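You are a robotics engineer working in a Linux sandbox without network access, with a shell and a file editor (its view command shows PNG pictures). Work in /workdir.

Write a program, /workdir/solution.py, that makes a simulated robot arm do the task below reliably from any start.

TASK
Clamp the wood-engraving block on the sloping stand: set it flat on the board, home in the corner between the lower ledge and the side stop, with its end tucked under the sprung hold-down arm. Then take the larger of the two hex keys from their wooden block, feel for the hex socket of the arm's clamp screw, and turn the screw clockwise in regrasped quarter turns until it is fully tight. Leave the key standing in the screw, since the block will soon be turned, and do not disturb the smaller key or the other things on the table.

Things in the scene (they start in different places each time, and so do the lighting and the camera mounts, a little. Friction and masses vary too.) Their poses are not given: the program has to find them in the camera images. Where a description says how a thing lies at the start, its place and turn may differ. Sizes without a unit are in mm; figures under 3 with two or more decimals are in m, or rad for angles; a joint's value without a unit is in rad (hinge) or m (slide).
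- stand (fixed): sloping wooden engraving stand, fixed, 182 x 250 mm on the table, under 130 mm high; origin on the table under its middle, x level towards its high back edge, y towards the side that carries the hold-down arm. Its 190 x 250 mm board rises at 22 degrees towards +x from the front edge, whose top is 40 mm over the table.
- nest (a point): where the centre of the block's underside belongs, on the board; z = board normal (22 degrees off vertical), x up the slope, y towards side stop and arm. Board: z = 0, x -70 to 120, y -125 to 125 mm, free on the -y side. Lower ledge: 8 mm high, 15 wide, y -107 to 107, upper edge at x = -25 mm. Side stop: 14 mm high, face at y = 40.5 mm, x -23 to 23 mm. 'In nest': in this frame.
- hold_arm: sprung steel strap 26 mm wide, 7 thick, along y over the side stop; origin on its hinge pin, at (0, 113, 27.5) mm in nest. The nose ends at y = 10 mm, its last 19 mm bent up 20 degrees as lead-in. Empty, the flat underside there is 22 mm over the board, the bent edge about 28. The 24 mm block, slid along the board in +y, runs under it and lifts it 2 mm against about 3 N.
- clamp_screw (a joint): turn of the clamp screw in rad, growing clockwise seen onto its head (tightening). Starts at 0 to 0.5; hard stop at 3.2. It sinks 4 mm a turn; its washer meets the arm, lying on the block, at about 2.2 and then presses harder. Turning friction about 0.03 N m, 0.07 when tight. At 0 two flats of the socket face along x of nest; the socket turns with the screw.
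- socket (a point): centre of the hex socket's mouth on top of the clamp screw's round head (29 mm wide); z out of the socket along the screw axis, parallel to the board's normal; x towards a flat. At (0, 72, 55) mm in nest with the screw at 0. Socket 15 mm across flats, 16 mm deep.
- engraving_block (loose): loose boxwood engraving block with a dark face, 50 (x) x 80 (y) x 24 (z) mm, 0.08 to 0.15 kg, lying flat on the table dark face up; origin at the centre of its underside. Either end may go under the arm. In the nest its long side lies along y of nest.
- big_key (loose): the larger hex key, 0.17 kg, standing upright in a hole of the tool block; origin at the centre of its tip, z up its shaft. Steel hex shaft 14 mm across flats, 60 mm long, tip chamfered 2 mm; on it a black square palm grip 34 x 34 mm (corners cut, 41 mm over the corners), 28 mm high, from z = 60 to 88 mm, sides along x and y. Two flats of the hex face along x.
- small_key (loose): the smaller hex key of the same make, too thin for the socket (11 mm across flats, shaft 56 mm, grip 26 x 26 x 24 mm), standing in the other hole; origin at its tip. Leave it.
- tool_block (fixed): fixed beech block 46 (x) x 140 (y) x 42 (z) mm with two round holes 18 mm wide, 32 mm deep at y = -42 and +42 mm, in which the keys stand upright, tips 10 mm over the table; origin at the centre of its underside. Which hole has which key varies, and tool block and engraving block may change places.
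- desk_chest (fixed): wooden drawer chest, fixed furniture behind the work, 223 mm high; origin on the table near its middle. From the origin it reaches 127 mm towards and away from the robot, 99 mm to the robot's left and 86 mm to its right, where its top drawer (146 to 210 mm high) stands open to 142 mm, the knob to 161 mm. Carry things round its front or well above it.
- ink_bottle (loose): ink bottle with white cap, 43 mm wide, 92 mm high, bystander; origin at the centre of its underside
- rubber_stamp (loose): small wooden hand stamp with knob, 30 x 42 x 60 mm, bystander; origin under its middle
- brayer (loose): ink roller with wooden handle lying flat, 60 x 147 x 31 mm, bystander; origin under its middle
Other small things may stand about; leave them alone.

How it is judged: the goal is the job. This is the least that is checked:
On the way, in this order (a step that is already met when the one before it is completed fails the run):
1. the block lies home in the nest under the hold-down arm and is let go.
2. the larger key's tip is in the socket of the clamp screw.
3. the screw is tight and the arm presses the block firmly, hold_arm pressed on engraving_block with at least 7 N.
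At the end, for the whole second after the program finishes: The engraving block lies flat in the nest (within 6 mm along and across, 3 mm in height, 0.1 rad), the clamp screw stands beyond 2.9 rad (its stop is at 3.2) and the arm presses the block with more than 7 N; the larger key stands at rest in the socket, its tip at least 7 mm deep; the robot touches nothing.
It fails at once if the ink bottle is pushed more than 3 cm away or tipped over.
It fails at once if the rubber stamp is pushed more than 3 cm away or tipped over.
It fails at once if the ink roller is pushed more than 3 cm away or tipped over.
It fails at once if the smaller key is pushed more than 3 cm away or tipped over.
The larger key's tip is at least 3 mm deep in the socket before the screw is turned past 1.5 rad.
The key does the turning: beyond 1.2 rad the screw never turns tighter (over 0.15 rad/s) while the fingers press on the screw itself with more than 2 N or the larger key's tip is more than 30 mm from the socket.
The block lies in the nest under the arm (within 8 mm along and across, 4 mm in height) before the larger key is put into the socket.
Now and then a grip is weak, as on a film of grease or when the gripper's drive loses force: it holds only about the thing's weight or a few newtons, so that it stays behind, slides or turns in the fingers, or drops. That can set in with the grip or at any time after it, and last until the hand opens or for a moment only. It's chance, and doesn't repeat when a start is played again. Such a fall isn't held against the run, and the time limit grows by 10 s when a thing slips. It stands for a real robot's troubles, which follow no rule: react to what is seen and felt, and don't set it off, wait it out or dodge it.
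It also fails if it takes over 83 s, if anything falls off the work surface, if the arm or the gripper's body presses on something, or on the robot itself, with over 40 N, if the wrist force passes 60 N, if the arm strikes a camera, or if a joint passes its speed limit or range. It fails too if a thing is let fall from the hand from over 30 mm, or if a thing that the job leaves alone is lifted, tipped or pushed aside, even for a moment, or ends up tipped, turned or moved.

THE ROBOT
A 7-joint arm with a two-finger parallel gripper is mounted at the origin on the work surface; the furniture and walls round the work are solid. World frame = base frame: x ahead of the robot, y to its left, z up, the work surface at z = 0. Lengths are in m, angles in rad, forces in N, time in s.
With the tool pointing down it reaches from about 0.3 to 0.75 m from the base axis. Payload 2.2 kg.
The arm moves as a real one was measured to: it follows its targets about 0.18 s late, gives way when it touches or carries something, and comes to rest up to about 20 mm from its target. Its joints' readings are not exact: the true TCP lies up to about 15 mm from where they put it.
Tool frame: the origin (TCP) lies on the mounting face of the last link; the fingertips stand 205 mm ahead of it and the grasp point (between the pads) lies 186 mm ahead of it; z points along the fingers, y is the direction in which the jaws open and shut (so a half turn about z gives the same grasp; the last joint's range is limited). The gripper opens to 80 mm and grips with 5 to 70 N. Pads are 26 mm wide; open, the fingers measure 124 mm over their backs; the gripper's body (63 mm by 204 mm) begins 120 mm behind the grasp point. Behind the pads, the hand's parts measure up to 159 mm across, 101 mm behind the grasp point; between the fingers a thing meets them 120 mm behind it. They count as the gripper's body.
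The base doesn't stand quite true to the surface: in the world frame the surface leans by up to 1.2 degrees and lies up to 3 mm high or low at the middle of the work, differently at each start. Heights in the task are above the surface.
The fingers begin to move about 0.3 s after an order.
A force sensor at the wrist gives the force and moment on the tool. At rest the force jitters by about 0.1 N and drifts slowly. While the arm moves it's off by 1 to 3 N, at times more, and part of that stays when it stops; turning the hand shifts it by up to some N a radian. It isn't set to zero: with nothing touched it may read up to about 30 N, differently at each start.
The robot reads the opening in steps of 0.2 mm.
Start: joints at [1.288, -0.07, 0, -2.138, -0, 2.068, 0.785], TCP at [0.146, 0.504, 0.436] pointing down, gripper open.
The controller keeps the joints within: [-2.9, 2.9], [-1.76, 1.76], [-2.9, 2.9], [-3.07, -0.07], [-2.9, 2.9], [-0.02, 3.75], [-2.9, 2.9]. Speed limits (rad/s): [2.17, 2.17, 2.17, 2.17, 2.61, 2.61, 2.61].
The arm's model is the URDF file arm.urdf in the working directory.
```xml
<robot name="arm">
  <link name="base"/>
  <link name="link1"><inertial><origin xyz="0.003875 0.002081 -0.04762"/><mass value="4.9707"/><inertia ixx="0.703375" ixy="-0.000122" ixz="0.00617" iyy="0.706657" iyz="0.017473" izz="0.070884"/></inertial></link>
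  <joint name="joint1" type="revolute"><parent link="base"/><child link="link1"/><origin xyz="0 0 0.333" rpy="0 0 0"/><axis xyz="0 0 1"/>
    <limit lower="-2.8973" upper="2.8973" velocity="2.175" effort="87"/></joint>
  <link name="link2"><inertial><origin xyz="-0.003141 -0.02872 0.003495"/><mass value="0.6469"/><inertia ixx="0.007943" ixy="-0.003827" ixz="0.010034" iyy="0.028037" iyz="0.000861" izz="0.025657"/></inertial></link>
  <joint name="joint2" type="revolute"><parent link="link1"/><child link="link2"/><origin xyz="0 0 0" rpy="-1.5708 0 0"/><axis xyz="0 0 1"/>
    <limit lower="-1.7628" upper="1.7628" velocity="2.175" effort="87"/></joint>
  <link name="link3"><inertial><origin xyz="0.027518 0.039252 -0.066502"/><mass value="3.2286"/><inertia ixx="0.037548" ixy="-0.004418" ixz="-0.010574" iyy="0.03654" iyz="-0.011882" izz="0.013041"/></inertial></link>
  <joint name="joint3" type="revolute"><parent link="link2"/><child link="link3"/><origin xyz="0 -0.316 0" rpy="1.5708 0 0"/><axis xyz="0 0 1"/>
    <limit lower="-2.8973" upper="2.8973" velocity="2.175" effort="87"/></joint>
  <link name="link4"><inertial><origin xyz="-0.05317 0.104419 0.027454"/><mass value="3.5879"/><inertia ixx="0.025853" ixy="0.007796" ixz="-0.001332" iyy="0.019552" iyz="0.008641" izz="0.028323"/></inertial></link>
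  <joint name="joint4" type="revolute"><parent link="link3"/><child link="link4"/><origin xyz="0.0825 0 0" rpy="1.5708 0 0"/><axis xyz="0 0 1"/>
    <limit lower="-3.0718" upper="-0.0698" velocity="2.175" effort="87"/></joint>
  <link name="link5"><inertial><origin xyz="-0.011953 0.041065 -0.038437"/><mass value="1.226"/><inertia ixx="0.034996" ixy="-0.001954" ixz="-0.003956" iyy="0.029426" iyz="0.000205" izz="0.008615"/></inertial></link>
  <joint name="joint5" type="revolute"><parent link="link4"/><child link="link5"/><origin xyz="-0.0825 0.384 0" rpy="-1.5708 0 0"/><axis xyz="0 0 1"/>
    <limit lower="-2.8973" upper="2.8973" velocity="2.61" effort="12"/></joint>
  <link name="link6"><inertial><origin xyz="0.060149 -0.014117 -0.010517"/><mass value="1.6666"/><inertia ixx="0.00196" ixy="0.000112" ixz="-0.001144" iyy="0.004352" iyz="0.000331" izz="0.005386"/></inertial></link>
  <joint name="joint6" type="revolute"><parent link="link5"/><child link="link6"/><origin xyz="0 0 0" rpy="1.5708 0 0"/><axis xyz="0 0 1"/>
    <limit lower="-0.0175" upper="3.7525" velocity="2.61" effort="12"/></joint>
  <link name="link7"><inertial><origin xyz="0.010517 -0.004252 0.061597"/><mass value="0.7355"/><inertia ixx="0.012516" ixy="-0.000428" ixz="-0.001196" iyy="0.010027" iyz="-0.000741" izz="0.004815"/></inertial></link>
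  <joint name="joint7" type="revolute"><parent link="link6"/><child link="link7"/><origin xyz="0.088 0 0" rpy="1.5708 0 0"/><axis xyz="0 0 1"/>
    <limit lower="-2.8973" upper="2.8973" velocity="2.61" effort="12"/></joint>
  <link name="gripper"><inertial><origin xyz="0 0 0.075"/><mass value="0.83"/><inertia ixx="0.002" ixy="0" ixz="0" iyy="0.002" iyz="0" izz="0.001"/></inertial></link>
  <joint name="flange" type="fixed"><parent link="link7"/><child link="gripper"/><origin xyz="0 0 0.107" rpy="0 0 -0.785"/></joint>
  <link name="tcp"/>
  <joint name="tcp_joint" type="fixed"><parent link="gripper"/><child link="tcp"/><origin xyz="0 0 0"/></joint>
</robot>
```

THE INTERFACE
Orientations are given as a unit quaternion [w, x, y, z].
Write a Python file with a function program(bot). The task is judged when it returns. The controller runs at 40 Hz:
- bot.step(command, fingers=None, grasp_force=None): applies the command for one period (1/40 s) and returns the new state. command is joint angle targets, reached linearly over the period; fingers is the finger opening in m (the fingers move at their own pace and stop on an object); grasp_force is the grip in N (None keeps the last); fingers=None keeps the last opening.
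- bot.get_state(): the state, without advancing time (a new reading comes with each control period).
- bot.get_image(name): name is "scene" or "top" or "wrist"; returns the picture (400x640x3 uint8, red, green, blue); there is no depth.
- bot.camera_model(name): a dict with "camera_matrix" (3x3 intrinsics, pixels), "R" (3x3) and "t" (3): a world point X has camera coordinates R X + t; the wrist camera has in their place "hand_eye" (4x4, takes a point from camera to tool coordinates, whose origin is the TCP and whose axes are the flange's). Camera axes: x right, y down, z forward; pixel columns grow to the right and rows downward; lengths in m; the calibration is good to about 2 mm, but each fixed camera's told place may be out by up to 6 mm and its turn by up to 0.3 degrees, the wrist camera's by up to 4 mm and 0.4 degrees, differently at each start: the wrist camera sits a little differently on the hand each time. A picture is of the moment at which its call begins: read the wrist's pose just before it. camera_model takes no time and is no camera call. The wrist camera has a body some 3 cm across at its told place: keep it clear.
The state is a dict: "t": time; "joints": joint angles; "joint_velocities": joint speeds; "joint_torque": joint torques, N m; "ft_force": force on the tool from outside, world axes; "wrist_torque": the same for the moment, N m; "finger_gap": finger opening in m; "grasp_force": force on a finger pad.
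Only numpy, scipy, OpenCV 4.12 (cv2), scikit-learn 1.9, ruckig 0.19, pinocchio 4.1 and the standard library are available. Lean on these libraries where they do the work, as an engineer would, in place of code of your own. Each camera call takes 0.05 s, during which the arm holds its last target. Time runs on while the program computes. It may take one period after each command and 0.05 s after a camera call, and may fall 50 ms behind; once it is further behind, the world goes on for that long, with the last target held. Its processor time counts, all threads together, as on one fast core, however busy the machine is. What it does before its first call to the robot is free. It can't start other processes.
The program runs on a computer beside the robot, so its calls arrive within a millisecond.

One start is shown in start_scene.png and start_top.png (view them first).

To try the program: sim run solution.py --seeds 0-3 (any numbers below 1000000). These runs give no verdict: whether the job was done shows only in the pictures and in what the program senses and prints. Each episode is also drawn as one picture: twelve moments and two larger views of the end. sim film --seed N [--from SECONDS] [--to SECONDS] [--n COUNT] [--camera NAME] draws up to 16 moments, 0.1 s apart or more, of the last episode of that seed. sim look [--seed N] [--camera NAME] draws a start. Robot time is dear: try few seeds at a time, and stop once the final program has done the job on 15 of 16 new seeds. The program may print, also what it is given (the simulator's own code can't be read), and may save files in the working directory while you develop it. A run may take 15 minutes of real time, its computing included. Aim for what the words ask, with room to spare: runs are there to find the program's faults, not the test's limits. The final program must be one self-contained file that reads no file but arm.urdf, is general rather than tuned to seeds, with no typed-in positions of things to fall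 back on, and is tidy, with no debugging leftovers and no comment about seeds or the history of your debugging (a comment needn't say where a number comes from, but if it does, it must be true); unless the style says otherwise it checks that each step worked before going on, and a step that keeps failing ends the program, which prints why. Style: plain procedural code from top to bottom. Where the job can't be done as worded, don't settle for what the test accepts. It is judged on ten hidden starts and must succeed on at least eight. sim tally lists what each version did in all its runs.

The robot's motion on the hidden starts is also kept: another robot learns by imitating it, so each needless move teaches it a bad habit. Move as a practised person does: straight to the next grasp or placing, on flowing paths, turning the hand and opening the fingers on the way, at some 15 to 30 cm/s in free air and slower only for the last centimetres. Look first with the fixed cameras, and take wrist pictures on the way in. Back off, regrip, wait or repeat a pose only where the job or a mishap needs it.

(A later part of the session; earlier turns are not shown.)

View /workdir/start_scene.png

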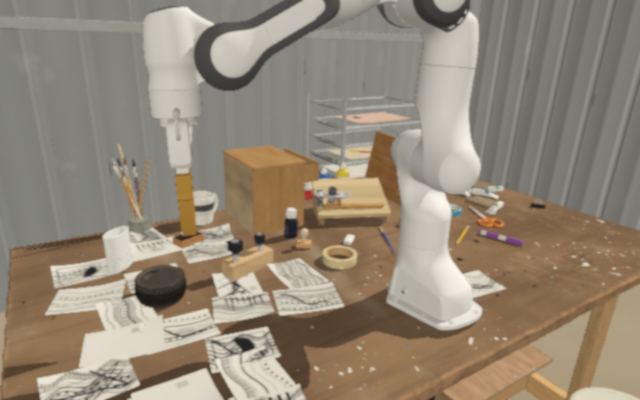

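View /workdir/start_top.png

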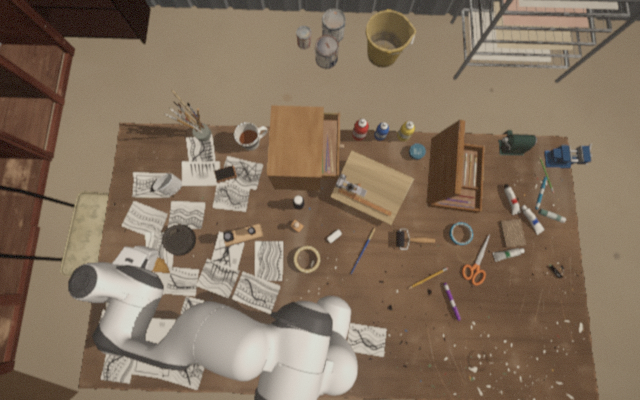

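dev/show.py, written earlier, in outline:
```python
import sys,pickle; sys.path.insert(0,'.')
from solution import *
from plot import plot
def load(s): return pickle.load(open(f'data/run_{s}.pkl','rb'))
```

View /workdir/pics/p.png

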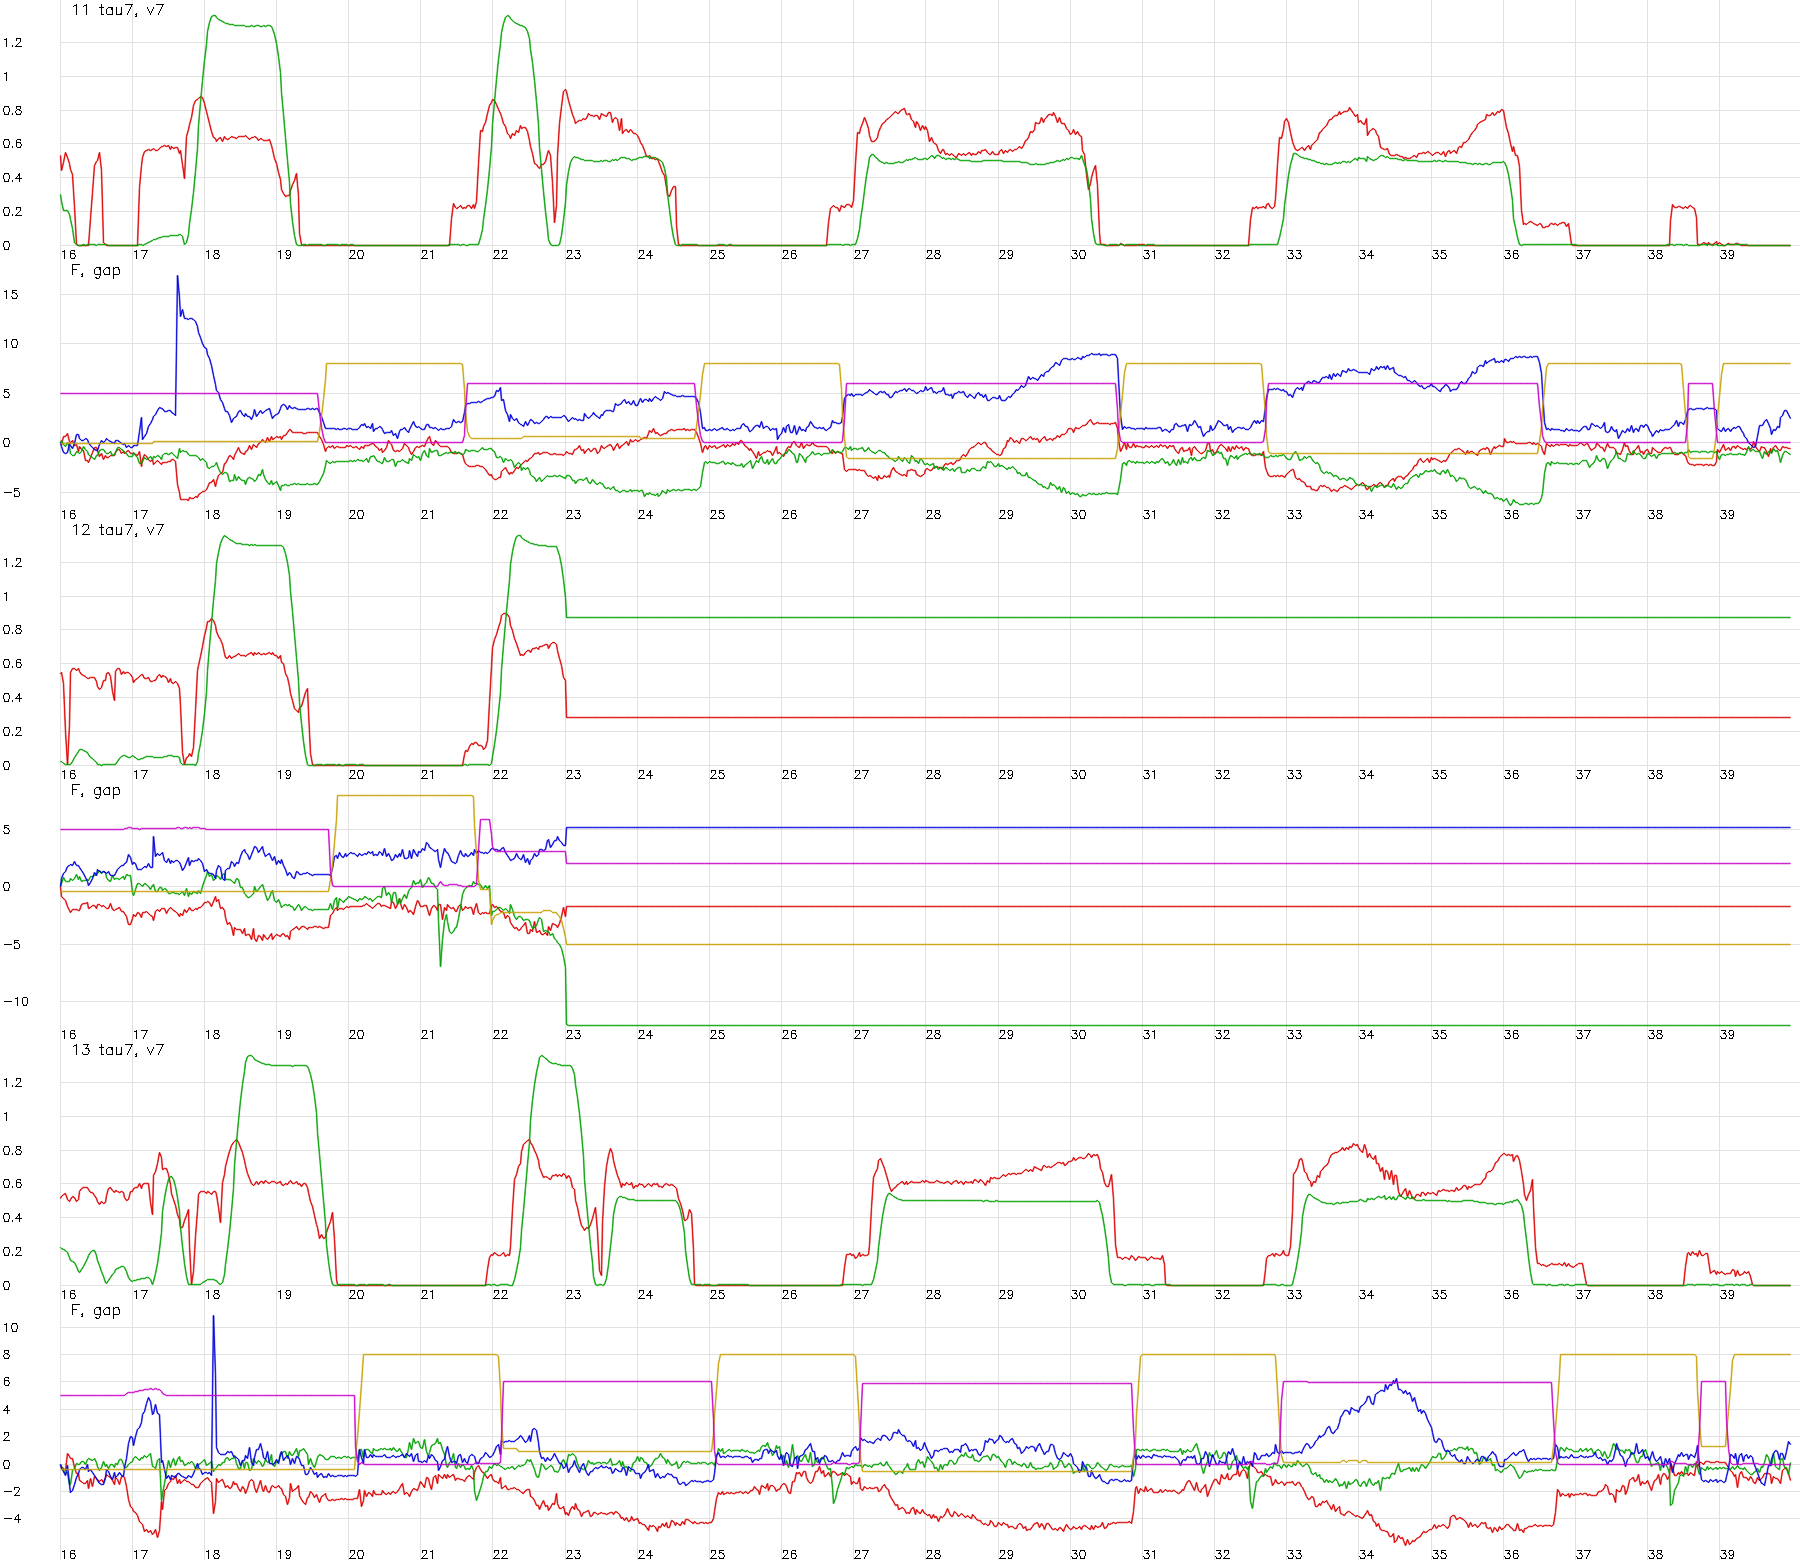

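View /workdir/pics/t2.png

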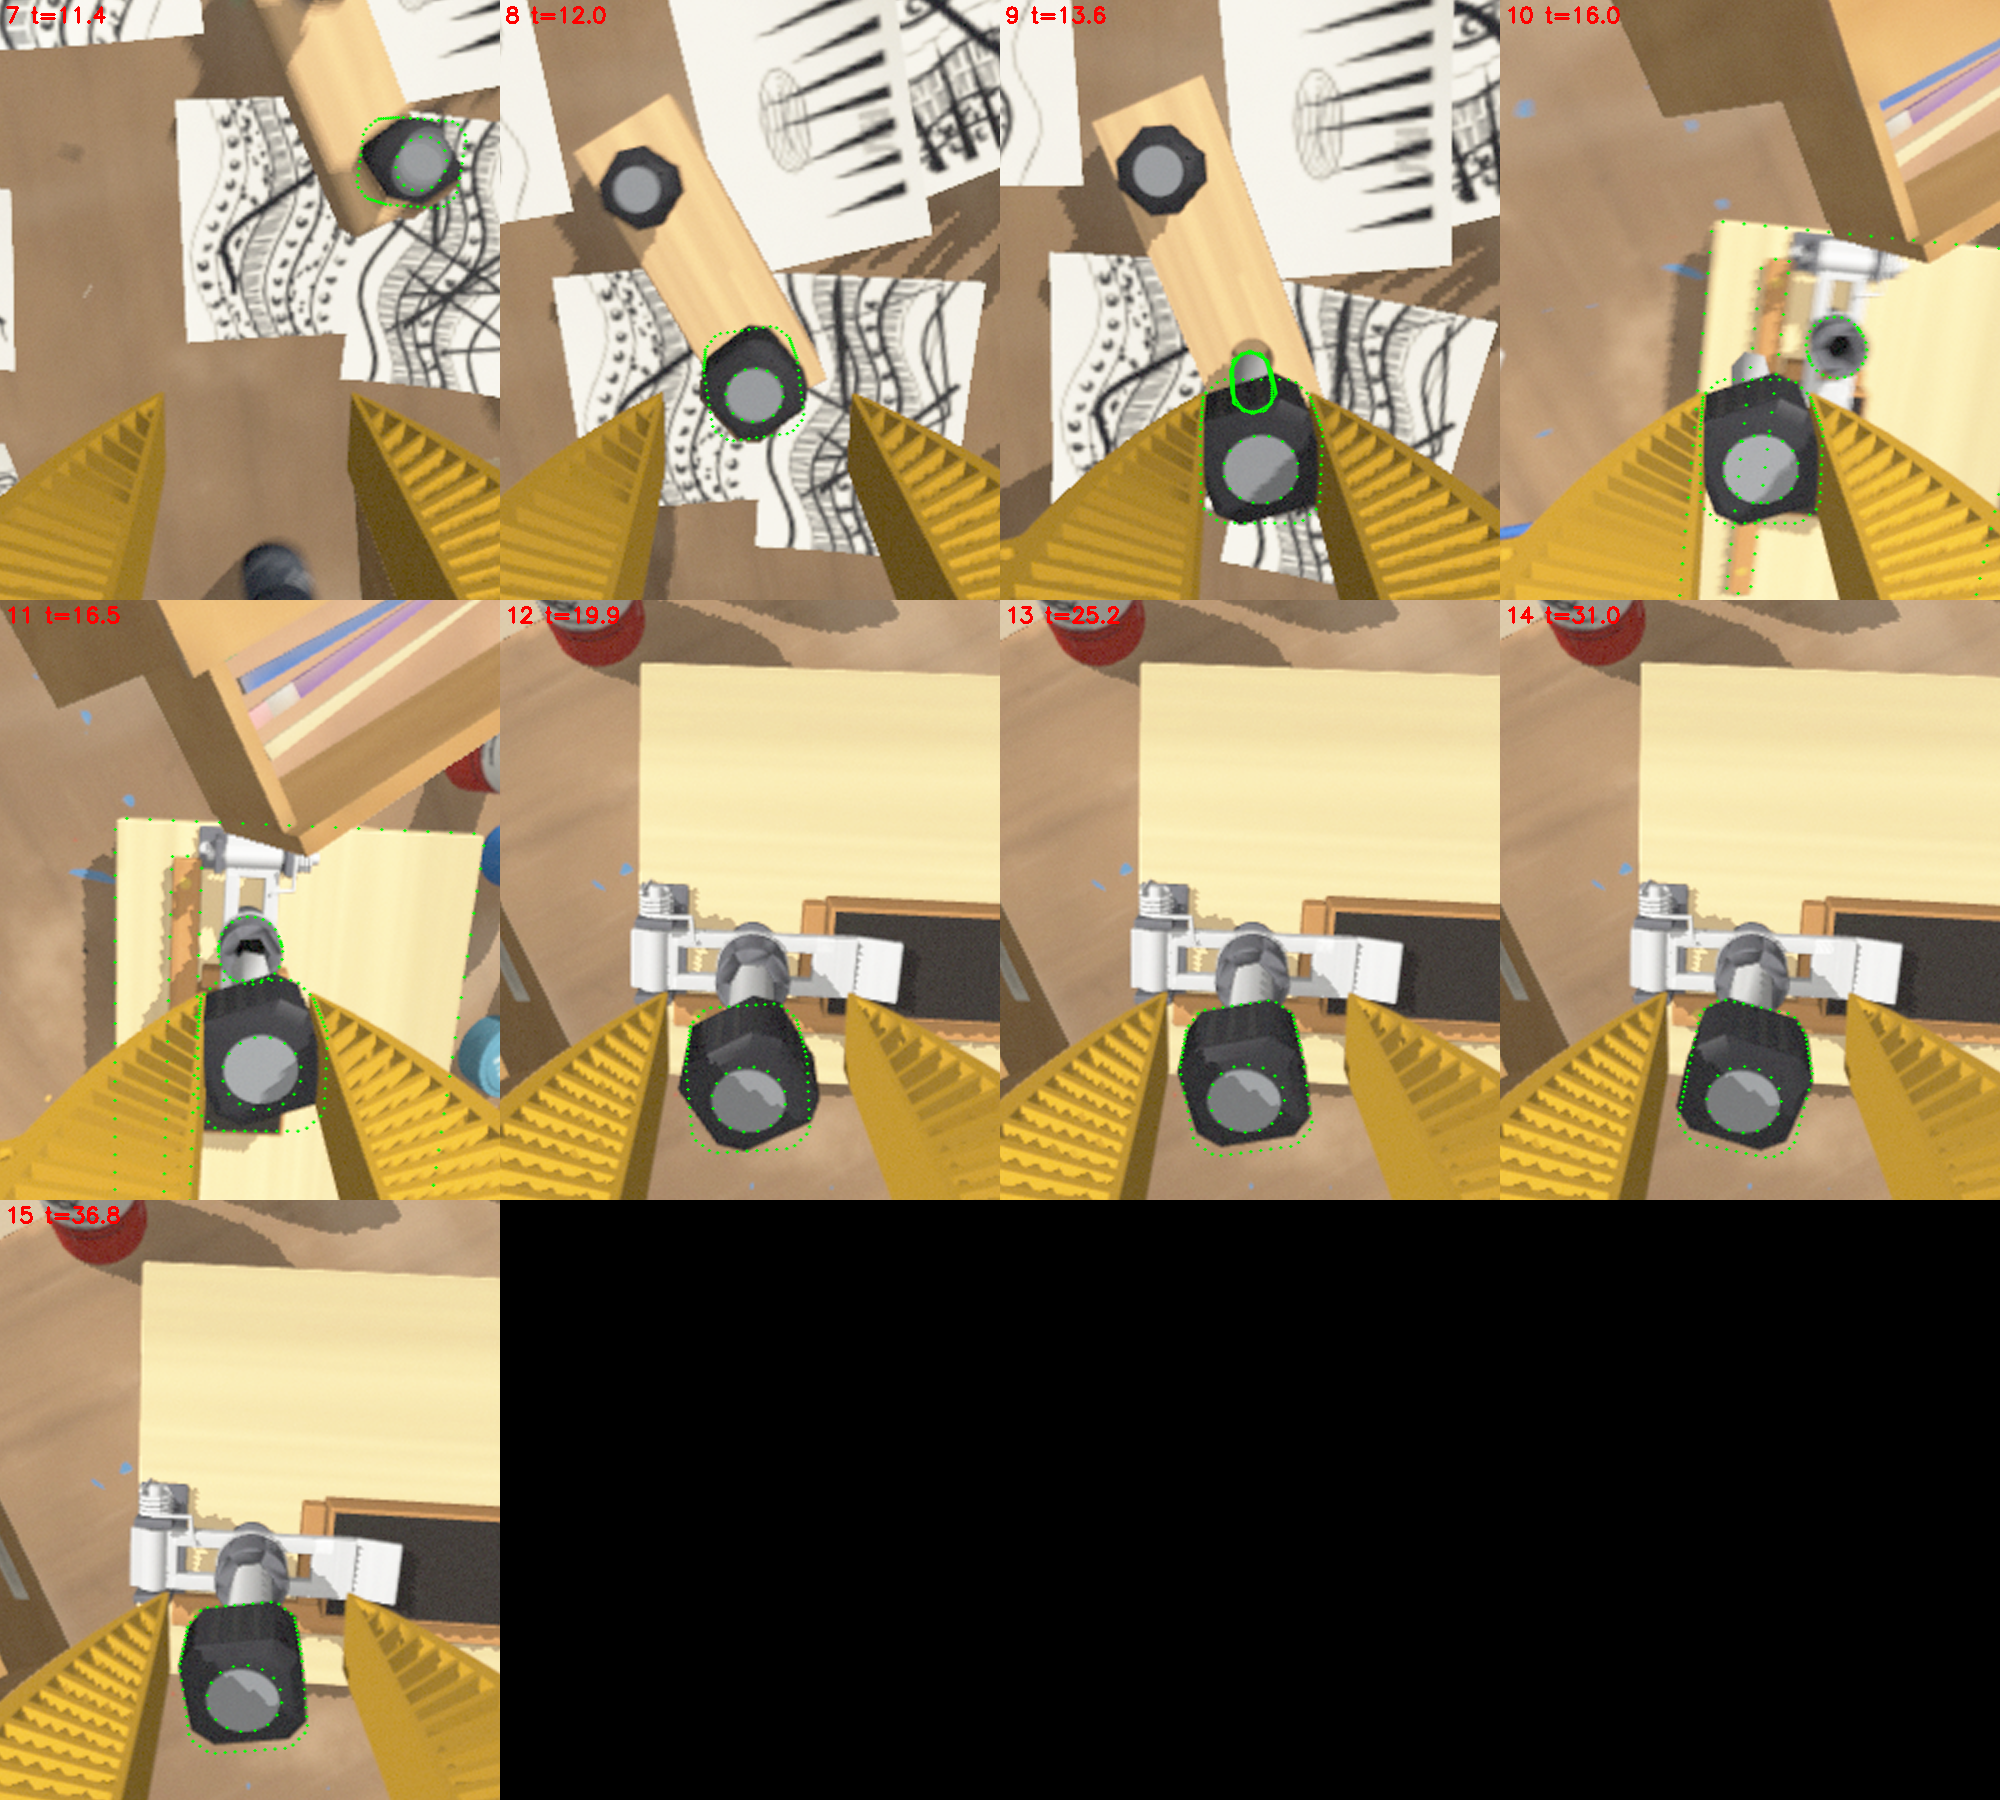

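```bash
cd /workdir; cat > dev/a13.py <<'E'
from show import *
ims=[]
for s,k in((3,6),(11,6),(12,6),(13,6),(11,11),(12,11),(13,11),(11,13)):
    L=load(s); f=[f for f in L['fits'] if f[0]==min(k,11) and len(f[2])==3][0]; N=f[4]; P=[f for f in L['fits'] if f[0]==k][0][1]
    f6=[f for f in L['fits'] if f[0]==6 and len(f[2])==3][0]; hx=socket_angle(SimpleNamespace(features=features(L['pics'][6][2]),P=f6[1]),f6[4])
    S=N@SOCKET_IN_NEST; c=project(P,S[:3,3]).astype(int); z=6; o=np.maximum(c-40,0)
    im=cv2.resize((255*(L['pics'][k][2][o[1]:o[1]+80,o[0]:o[0]+80]/255.)**.7).astype(np.uint8),None,fx=z,fy=z,interpolation=cv2.INTER_CUBIC)
    for pts,col in((prism(polygon(8.66,6,hx+np.pi/6),0),(0,255,0)),(prism(polygon(8.66,6,hx+np.pi/6),-16),(255,0,0)),(prism(polygon(14.5,24),0),(0,0,255))):
        for u in project(P@S,pts): cv2.circle(im,tuple(int(x) for x in (u-o+.5)*z),3,col,-1)
    ims.append(im)
cv2.imwrite('pics/t.png',np.vstack([np.hstack(ims[:4]),np.hstack(ims[4:])])[...,::-1])
E
python3 dev/a13.py; sim film --seed 12 --from 16 --to 23.5 --camera wrist
```

View /workdir/pics/t.png

```text
picture: /workdir/pics/part_1_12.png
```

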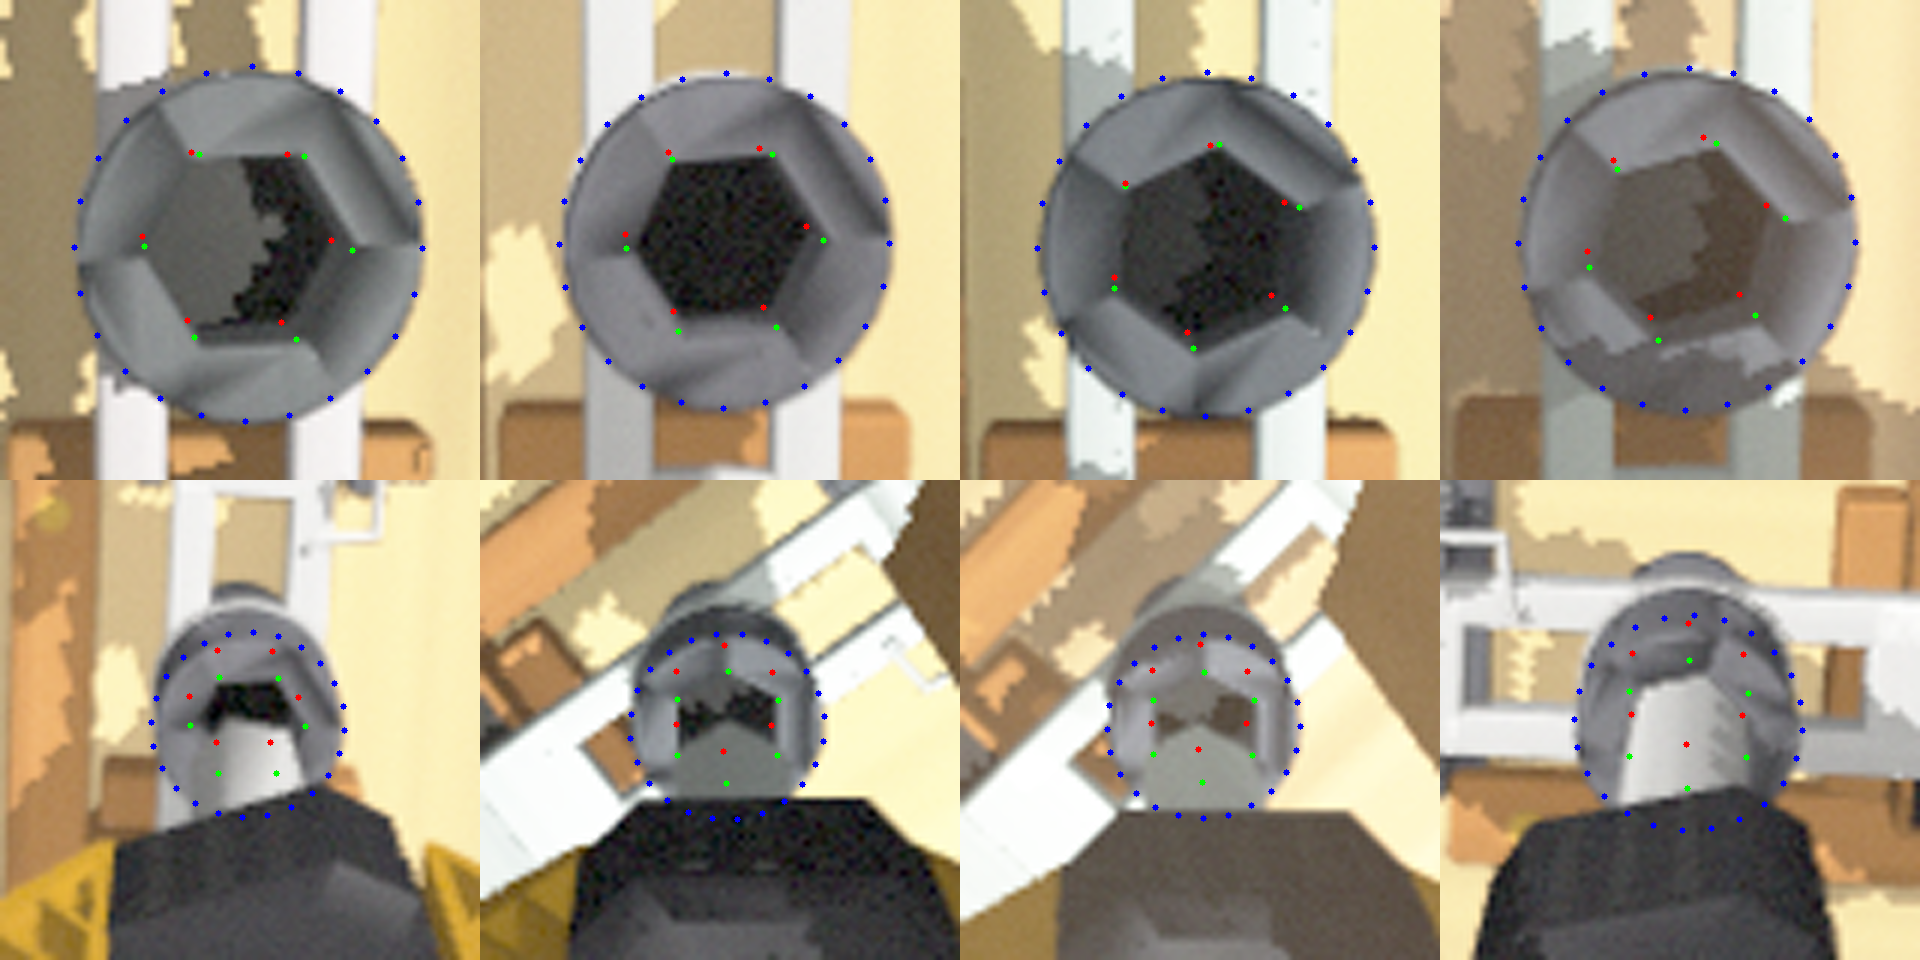

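```bash
cd /workdir; cat > dev/a14.py <<'E'
from show import *
np.set_printoptions(precision=0,suppress=True,linewidth=200,floatmode='fixed',sign=' ')
ims=[]
for s in (12,13):
    L=load(s); img=L['pics'][0][2]
    class B:
        camera_model=lambda _,n:L[n+'_m']; get_image=lambda _,n:img
    t=survey(B()); P,_,_=top_view(B()); v=SimpleNamespace(features=features(img),P=P); FL=(.02,.02,.001,.001,.001,.1)
    C,q=refine(v,[(grid([-127,127],[-86,99],223),np.array([-1,0,-1],np.float32),12)],t.chest,FL); Nt,q2=refine(v,STAND,t.nest,FL)
    print(offset(t.chest,C),offset(t.nest,Nt),q,q2)
    N=[f for f in L['fits'] if f[0]==11 and len(f[2])==3][0][4]
    C=N@inv(Nt)@C
    for k in (10,11,12):
        P=[f for f in L['fits'] if f[0]==k][0][1]; im=overlay(L,k)
        for z in (146,210):
            u=project(P@C,np.array([(-120,-86,z),(-120,-142,z),(0,-142,z)])*MM); cv2.polylines(im,[(u*2).astype(np.int32)],False,(255,0,0),1)
        ims.append(im[:650,300:960])
    pts=np.array([(sx*(g+y),w,19-d) for g in(0,) for sx in(1,) for d in np.arange(0,80,4) for y in np.linspace(0,min(1+.5*d,22),4) for w in np.linspace(-13,13,7)])
    for depth in(0,-12):
      for gap in(32,58):
        out=[]
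        for a in np.arange(30,-125,-10):
            H=N@SOCKET_IN_NEST@shift(z=depth+85)@spin(np.radians(a)-heading(N))
            p=pts+(gap/2,0,0); p=np.vstack([p,p*(-1,1,1)]); x=apply(inv(C)@H,p*MM)/MM
            out.append(np.max([-120-x[:,0],-142-x[:,1],x[:,2]-210,146-x[:,2]],0).min())
        print(s,depth,gap,np.array(out))
    print('           ',np.arange(30,-125,-10))
cv2.imwrite('pics/t.png',np.vstack([np.hstack(ims[:3]),np.hstack(ims[3:])])[...,::-1])
E
python3 dev/a14.py
```

View /workdir/pics/t.png

View /workdir/pics/part_1_12.png

```text
[-0.  1. -0.] [-0.  3.  0.] 0.7336377145004871 0.7119897208297562
12 0 32 [ 5. 10. 12. 15. 17. 15. 12.  8.  5. -0. -3. -4. -3. -3. -4. -4.]
12 0 58 [ -2.   5.  10.  15.  20.  16.  12.   8.   4.   0.  -4.  -9. -15. -14. -14. -15.]
12 -12 32 [ 7. 12. 14. 17. 17. 15. 12.  8.  5. -0. -3. -2. -0. -1. -3. -2.]
12 -12 58 [  1.   7.  12.  17.  20.  16.  12.   8.   4.   0.  -4. -10. -13. -12. -13. -13.]
            [  30   20   10    0  -10  -20  -30  -40  -50  -60  -70  -80  -90 -100 -110 -120]
[ 1.  2. -0.] [-0.  3.  0.] 0.8071939110512076 0.6531407025476608
13 0 32 [-2.  3.  6.  9. 12. 12.  9.  7.  4.  0. -3. -8. -9. -7. -7. -8.]
13 0 58 [ -8.  -1.   5.   9.  14.  14.  11.   7.   3.   0.  -4.  -8. -14. -18. -18. -17.]
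13 -12 32 [ 0.  5.  8. 11. 14. 12.  9.  7.  4.  0. -3. -8. -7. -7. -7. -8.]
13 -12 58 [ -6.   0.   6.  11.  16.  14.  11.   7.   3.   0.  -4.  -8. -14. -17. -16. -17.]
            [  30   20   10    0  -10  -20  -30  -40  -50  -60  -70  -80  -90 -100 -110 -120]
```

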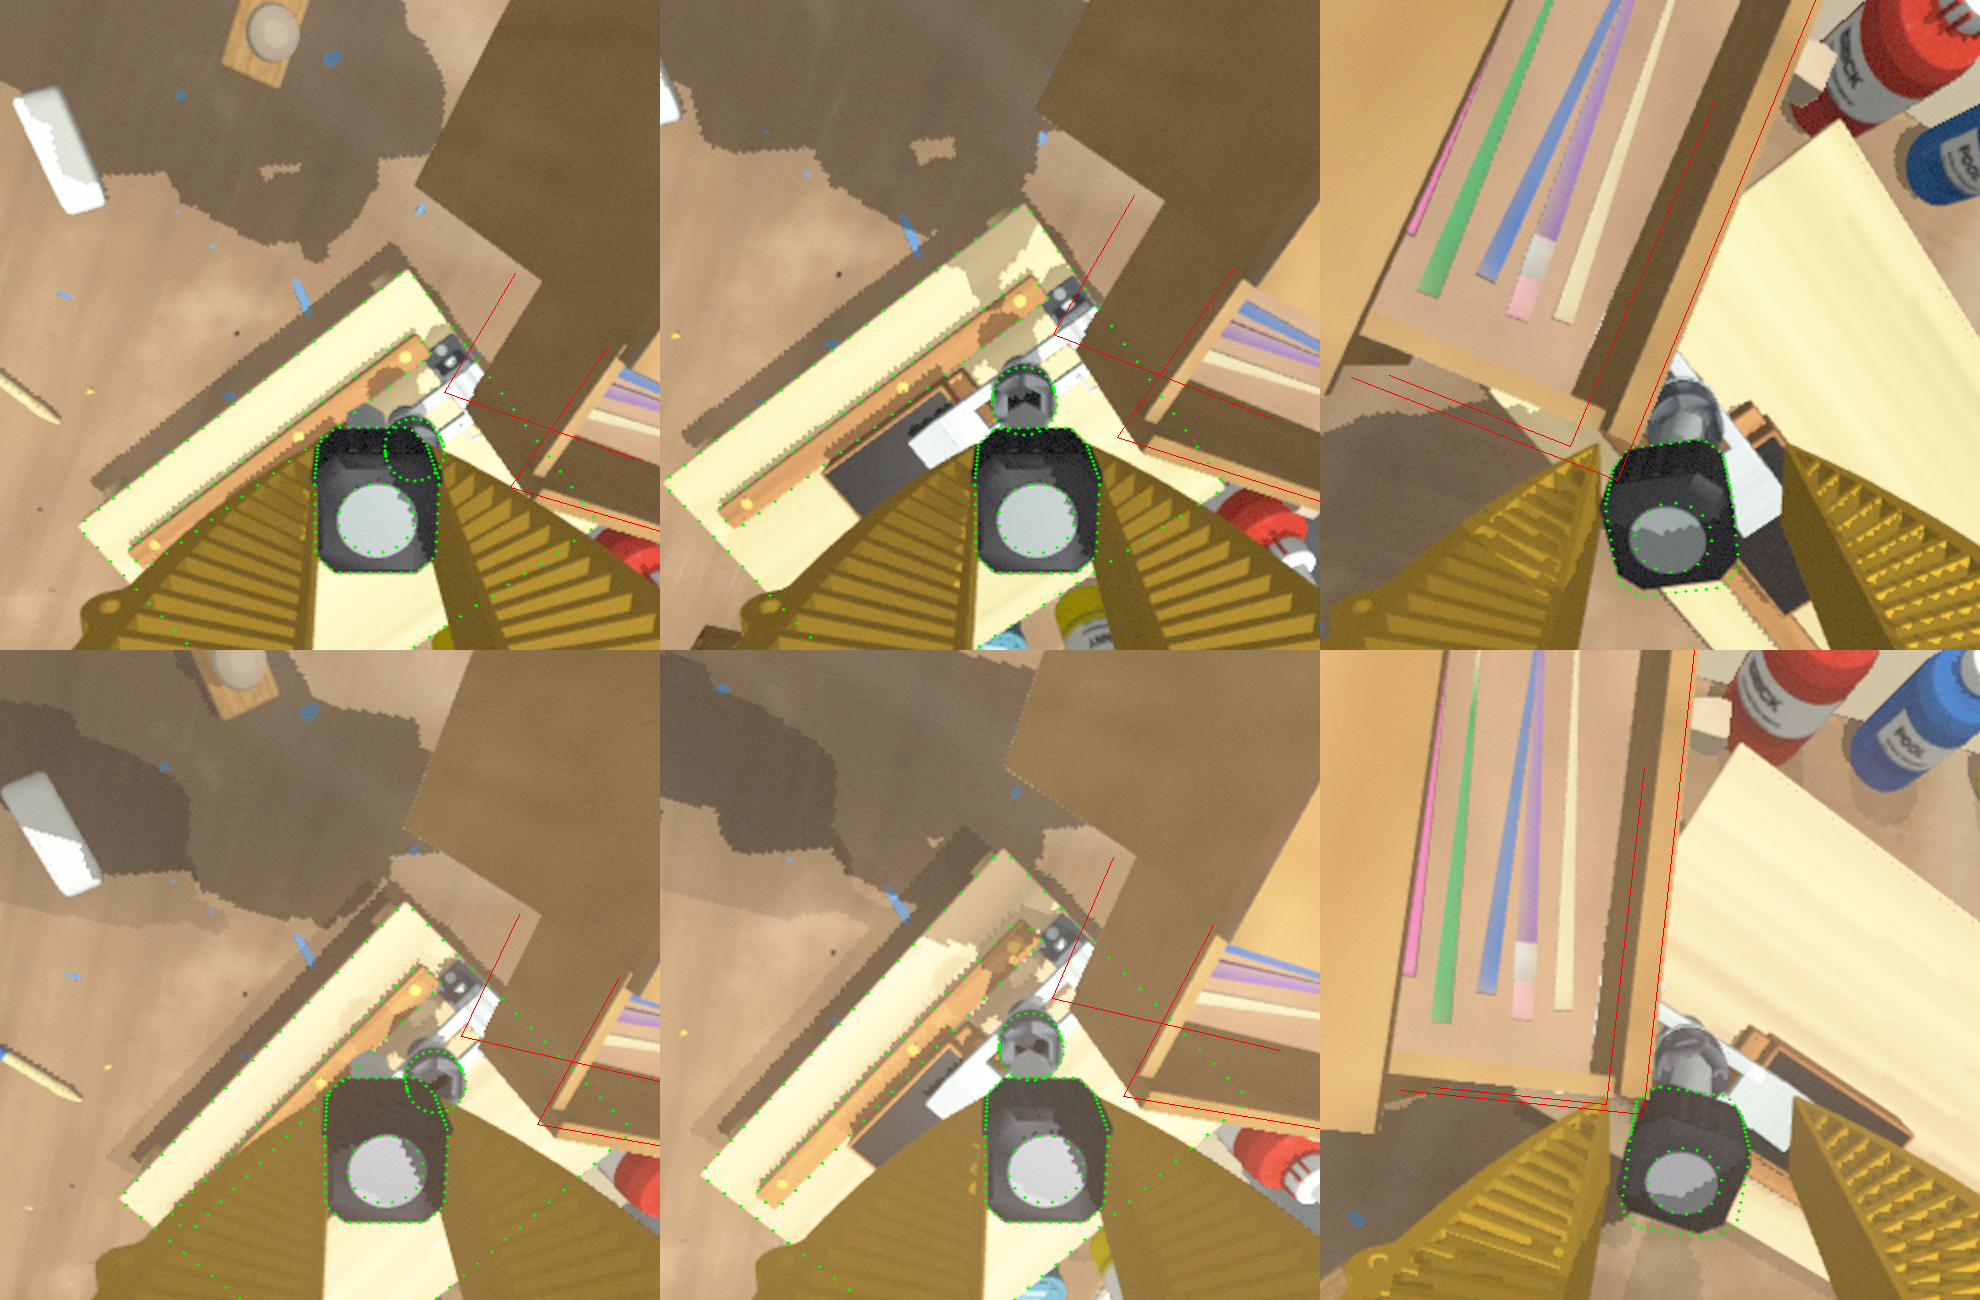

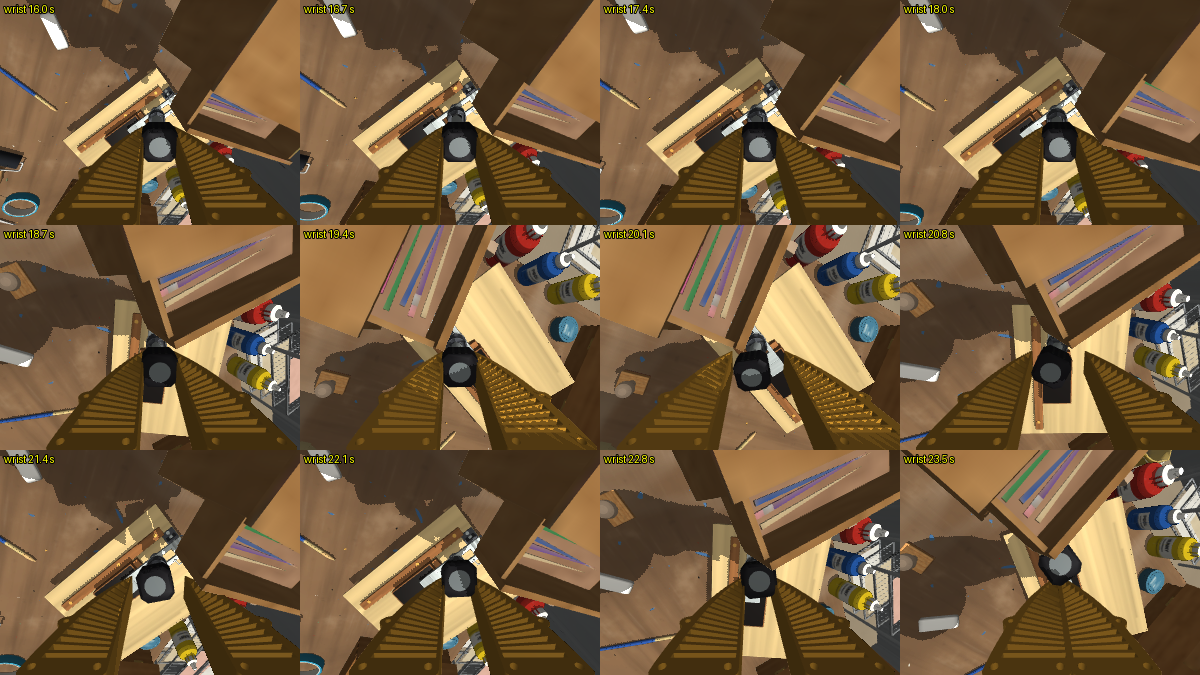

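```bash
cd /workdir; cat > dev/a15.py <<'E'
from show import *
np.set_printoptions(precision=1,suppress=True,linewidth=200,floatmode='fixed',sign=' ')
for s,px in ((12,{10:(417.5,248.5),11:(390,223.5),12:(304,222)}),(13,{10:(428,243.5),11:(391.5,228),12:(312.5,225.5)})):
    L=load(s); img=L['pics'][0][2]
    class B:
        camera_model=lambda _,n:L[n+'_m']; get_image=lambda _,n:img
    t=survey(B()); P,_,_=top_view(B()); v=SimpleNamespace(features=features(img),P=P); FL=(.02,.02,.001,.001,.001,.1)
    C,q=refine(v,[(grid([-127,127],[-86,99],223),np.array([-1,0,-1],np.float32),12)],t.chest,FL); Nt,q2=refine(v,STAND,t.nest,FL)
    N=[f for f in L['fits'] if f[0]==11 and len(f[2])==3][0][4]; C=N@inv(Nt)@C; A=[]
    for k,u in px.items():
        P=[f for f in L['fits'] if f[0]==k][0][1]@C; R=P[:2]-np.outer(u,P[2]); A.append(R)
        print(s,k,np.linalg.solve(R[:,:2],-R[:,2]*.21-R[:,3])*1e3)
    A=np.vstack(A); c=np.linalg.lstsq(A[:,:3],-A[:,3],rcond=None)[0]*1e3; print('tri',c)
    pts=np.array([(y,w,d-19) for d in np.arange(0,80,2) for y in np.linspace(0,min(1+.5*d,40),8) for w in np.linspace(-13,13,14)])
    F0=None
    for cq,st,_ in L['steps']:
        if 16.4<st['t']<22.2 and round(st['t']*40)%4==0:
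            if F0 is None: F0=st['ft_force']
            p=pts+(st['finger_gap']*500,0,0); p=np.vstack([p,p*(-1,1,1)]); H=hand_pose(st['joints']); x=apply(inv(C)@H,p*MM)/MM
            dd=np.max([c[0]-x[:,0],c[1]-x[:,1],x[:,2]-c[2],146-x[:,2]],0); i=dd.argmin()
            if dd[i]<4: print('  %.1f a=%.0f gap %.0f clear %.1f'%(st['t'],np.degrees(heading(H)),st['finger_gap']*1e3,dd[i]),p[i],st['ft_force']-F0)
E
python3 dev/a15.py
```

```text
12 10 [-108.7 -142.8]
12 11 [-111.1 -142.8]
12 12 [-112.0 -141.0]
tri [-112.2 -141.0  212.5]
  16.5 a=29 gap 32 clear 3.4 [ 27.8  13.0   3.0] [ 0.0  0.0  0.0]
  16.6 a=29 gap 32 clear 2.8 [ 28.8  13.0   5.0] [-0.2  0.1 -0.1]
  16.7 a=29 gap 32 clear 1.8 [ 30.8  13.0   9.0] [-0.1 -0.5  0.2]
  16.8 a=29 gap 32 clear 1.4 [ 31.8  13.0  11.0] [-0.2 -0.4 -0.0]
  16.9 a=29 gap 32 clear 1.0 [ 32.8  13.0  13.0] [-0.6 -0.3  0.5]
  17.0 a=29 gap 32 clear 0.9 [ 33.8  13.0  15.0] [-1.9 -0.6  0.9]
  17.1 a=29 gap 32 clear 0.9 [ 35.8  13.0  19.0] [-0.3 -0.9  0.3]
  17.2 a=29 gap 32 clear 0.8 [ 36.8  13.0  21.0] [-0.4 -0.8  0.6]
  17.3 a=29 gap 32 clear 0.7 [ 37.8  13.0  23.0] [-0.6 -1.2  0.5]
  17.4 a=29 gap 32 clear 0.8 [ 38.8  13.0  25.0] [-0.5 -0.9  1.6]
  17.5 a=29 gap 32 clear 0.3 [ 39.8  13.0  27.0] [-0.4 -1.2  1.1]
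  17.6 a=29 gap 32 clear 0.3 [ 40.8  13.0  29.0] [-0.1 -1.4  1.2]
  17.7 a=29 gap 32 clear 0.3 [ 41.8  13.0  31.0] [-0.2 -1.6  1.0]
  17.8 a=29 gap 32 clear -0.3 [ 42.8  13.0  33.0] [-0.1 -1.5  1.7]
  17.9 a=29 gap 32 clear -0.3 [ 42.8  13.0  33.0] [-0.1 -1.2  1.4]
  18.0 a=29 gap 32 clear -0.0 [ 42.8  13.0  33.0] [ 0.1 -0.7  1.1]
  18.1 a=26 gap 32 clear 1.3 [ 42.8  13.0  33.0] [ 0.3  0.1 -0.0]
  18.2 a=21 gap 32 clear 4.0 [ 43.8  13.0  35.0] [ 0.3  0.4  0.2]
  21.3 a=23 gap 58 clear -0.7 [ 54.0  13.0  29.0] [ 2.4 -6.9  2.8]
  21.4 a=27 gap 58 clear -0.2 [ 54.0  13.0  29.0] [ 0.9 -3.1  3.0]
  21.5 a=29 gap 58 clear -0.3 [ 54.0  13.0  29.0] [ 1.1 -4.0  2.1]
  21.6 a=29 gap 54 clear 0.5 [ 52.0  13.0  29.0] [-0.2 -1.4  1.8]
  21.7 a=29 gap 45 clear 1.0 [ 48.4  13.0  31.0] [-0.4 -0.6  1.6]
  21.8 a=29 gap 35 clear 1.4 [ 44.4  13.0  33.0] [-0.2 -0.3  1.8]
  21.9 a=29 gap 32 clear 1.8 [ 42.9  13.0  33.0] [-0.8 -1.0  1.8]
  22.0 a=29 gap 29 clear 2.6 [ 41.4  13.0  33.0] [ 0.6 -2.6  3.1]
  22.1 a=29 gap 30 clear 2.8 [ 41.8  13.0  33.0] [ 0.2 -2.1  2.6]
13 10 [-109.6 -145.8]
13 11 [-111.7 -144.2]
13 12 [-116.7 -141.9]
tri [-116.8 -141.0  216.4]
  16.6 a=22 gap 32 clear 3.3 [25.8 11.0 -1.0] [ 0.2 -0.8 -0.5]
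  16.7 a=22 gap 32 clear 2.3 [ 27.8  13.0   3.0] [ 0.1 -0.6  0.4]
  16.8 a=22 gap 32 clear 1.0 [ 28.8  11.0   5.0] [ 0.1 -0.4 -0.1]
  16.9 a=22 gap 32 clear 0.0 [ 29.8  13.0   7.0] [ 0.2 -0.4  0.0]
  17.0 a=22 gap 32 clear -0.9 [ 30.8  13.0   9.0] [-2.9 -0.5  2.1]
  17.1 a=22 gap 32 clear -1.1 [ 31.8  13.0  11.0] [-3.7 -0.3  2.4]
  17.2 a=22 gap 32 clear -0.8 [ 32.8  13.0  13.0] [-5.3 -0.3  3.2]
  17.3 a=22 gap 32 clear -0.8 [ 33.8  13.0  15.0] [-5.1 -1.2  3.2]
  17.4 a=22 gap 32 clear -0.7 [ 34.8  13.0  17.0] [-5.0 -0.5  3.0]
  17.5 a=19 gap 32 clear 0.6 [ 34.8  13.0  17.0] [-0.5 -1.1 -0.2]
  17.6 a=16 gap 32 clear 2.4 [ 34.8  13.0  17.0] [-0.2  0.1 -0.2]
  17.7 a=13 gap 32 clear 3.5 [ 35.8  13.0  19.0] [-0.4 -0.1 -0.1]
  17.8 a=12 gap 32 clear 3.9 [ 35.8  13.0  19.0] [-0.2 -0.1 -0.1]
  17.9 a=12 gap 32 clear 3.8 [ 35.8  13.0  19.0] [-0.8 -0.6  0.3]
  18.0 a=12 gap 32 clear 2.5 [ 35.8  13.0  19.0] [-0.3 -0.1 -0.0]
  18.1 a=12 gap 32 clear 0.9 [ 36.8  13.0  21.0] [-0.2 -0.2  0.2]
  18.2 a=12 gap 32 clear 0.8 [ 36.8  13.0  21.0] [-0.7 -0.1  2.0]
  18.3 a=12 gap 32 clear 0.9 [ 36.8  13.0  21.0] [-1.0  0.1  1.3]
  18.4 a=11 gap 32 clear 1.7 [ 34.7  13.0  23.0] [-1.3  0.4  1.3]
  18.5 a=7 gap 32 clear 3.6 [ 37.8  13.0  23.0] [-1.1 -0.3  0.9]
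  19.6 a=-78 gap 32 clear 3.1 [-20.8  13.0 -11.0] [ 0.9  2.4 -0.3]
  19.7 a=-82 gap 32 clear 2.6 [-21.8  13.0  -9.0] [ 1.0  2.1 -0.2]
  19.8 a=-83 gap 32 clear 2.2 [-21.8  13.0  -9.0] [ 1.1  2.6 -0.1]
  19.9 a=-83 gap 32 clear 2.2 [-21.8  13.0  -9.0] [ 1.0  2.6 -0.1]
  20.0 a=-83 gap 32 clear 2.2 [-21.8  13.0  -9.0] [ 1.1  2.5 -0.2]
  20.1 a=-83 gap 32 clear 2.2 [-21.8  13.0  -9.0] [ 1.1  2.5 -0.1]
  20.2 a=-83 gap 38 clear 1.7 [-23.2  13.0 -11.0] [ 1.1  3.4  1.1]
  20.3 a=-83 gap 47 clear -0.2 [-25.7  13.0 -17.0] [ 1.2  2.4  1.4]
  20.4 a=-83 gap 56 clear -0.7 [-28.0  13.0 -19.0] [ 1.1  2.6  1.4]
  20.5 a=-83 gap 58 clear -0.6 [-28.9  13.0 -19.0] [ 1.2  2.3  1.5]
  20.6 a=-83 gap 58 clear -0.6 [-29.0  13.0 -19.0] [ 1.2  2.6  1.4]
  20.7 a=-82 gap 58 clear -0.1 [-29.0  13.0 -19.0] [ 1.0  2.4  1.4]
  20.8 a=-79 gap 58 clear 1.6 [-29.0  13.0 -19.0] [ 0.5  2.5  1.1]
  21.7 a=9 gap 58 clear 2.1 [ 46.1  13.0  19.0] [-0.3 -0.2  1.5]
  21.8 a=12 gap 58 clear -0.0 [ 48.0  13.0  17.0] [ 0.7 -2.4  1.7]
  21.9 a=13 gap 57 clear 0.4 [ 47.6  13.0  17.0] [-0.0 -0.7  1.7]
  22.0 a=13 gap 50 clear 0.9 [ 44.8  13.0  19.0] [-0.2 -0.2  1.5]
  22.1 a=13 gap 40 clear 1.4 [ 39.9  13.0  19.0] [-1.2  0.1  2.0]
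  22.2 a=13 gap 33 clear 1.6 [ 37.6  13.0  21.0] [-1.3 -0.2  2.2]
```

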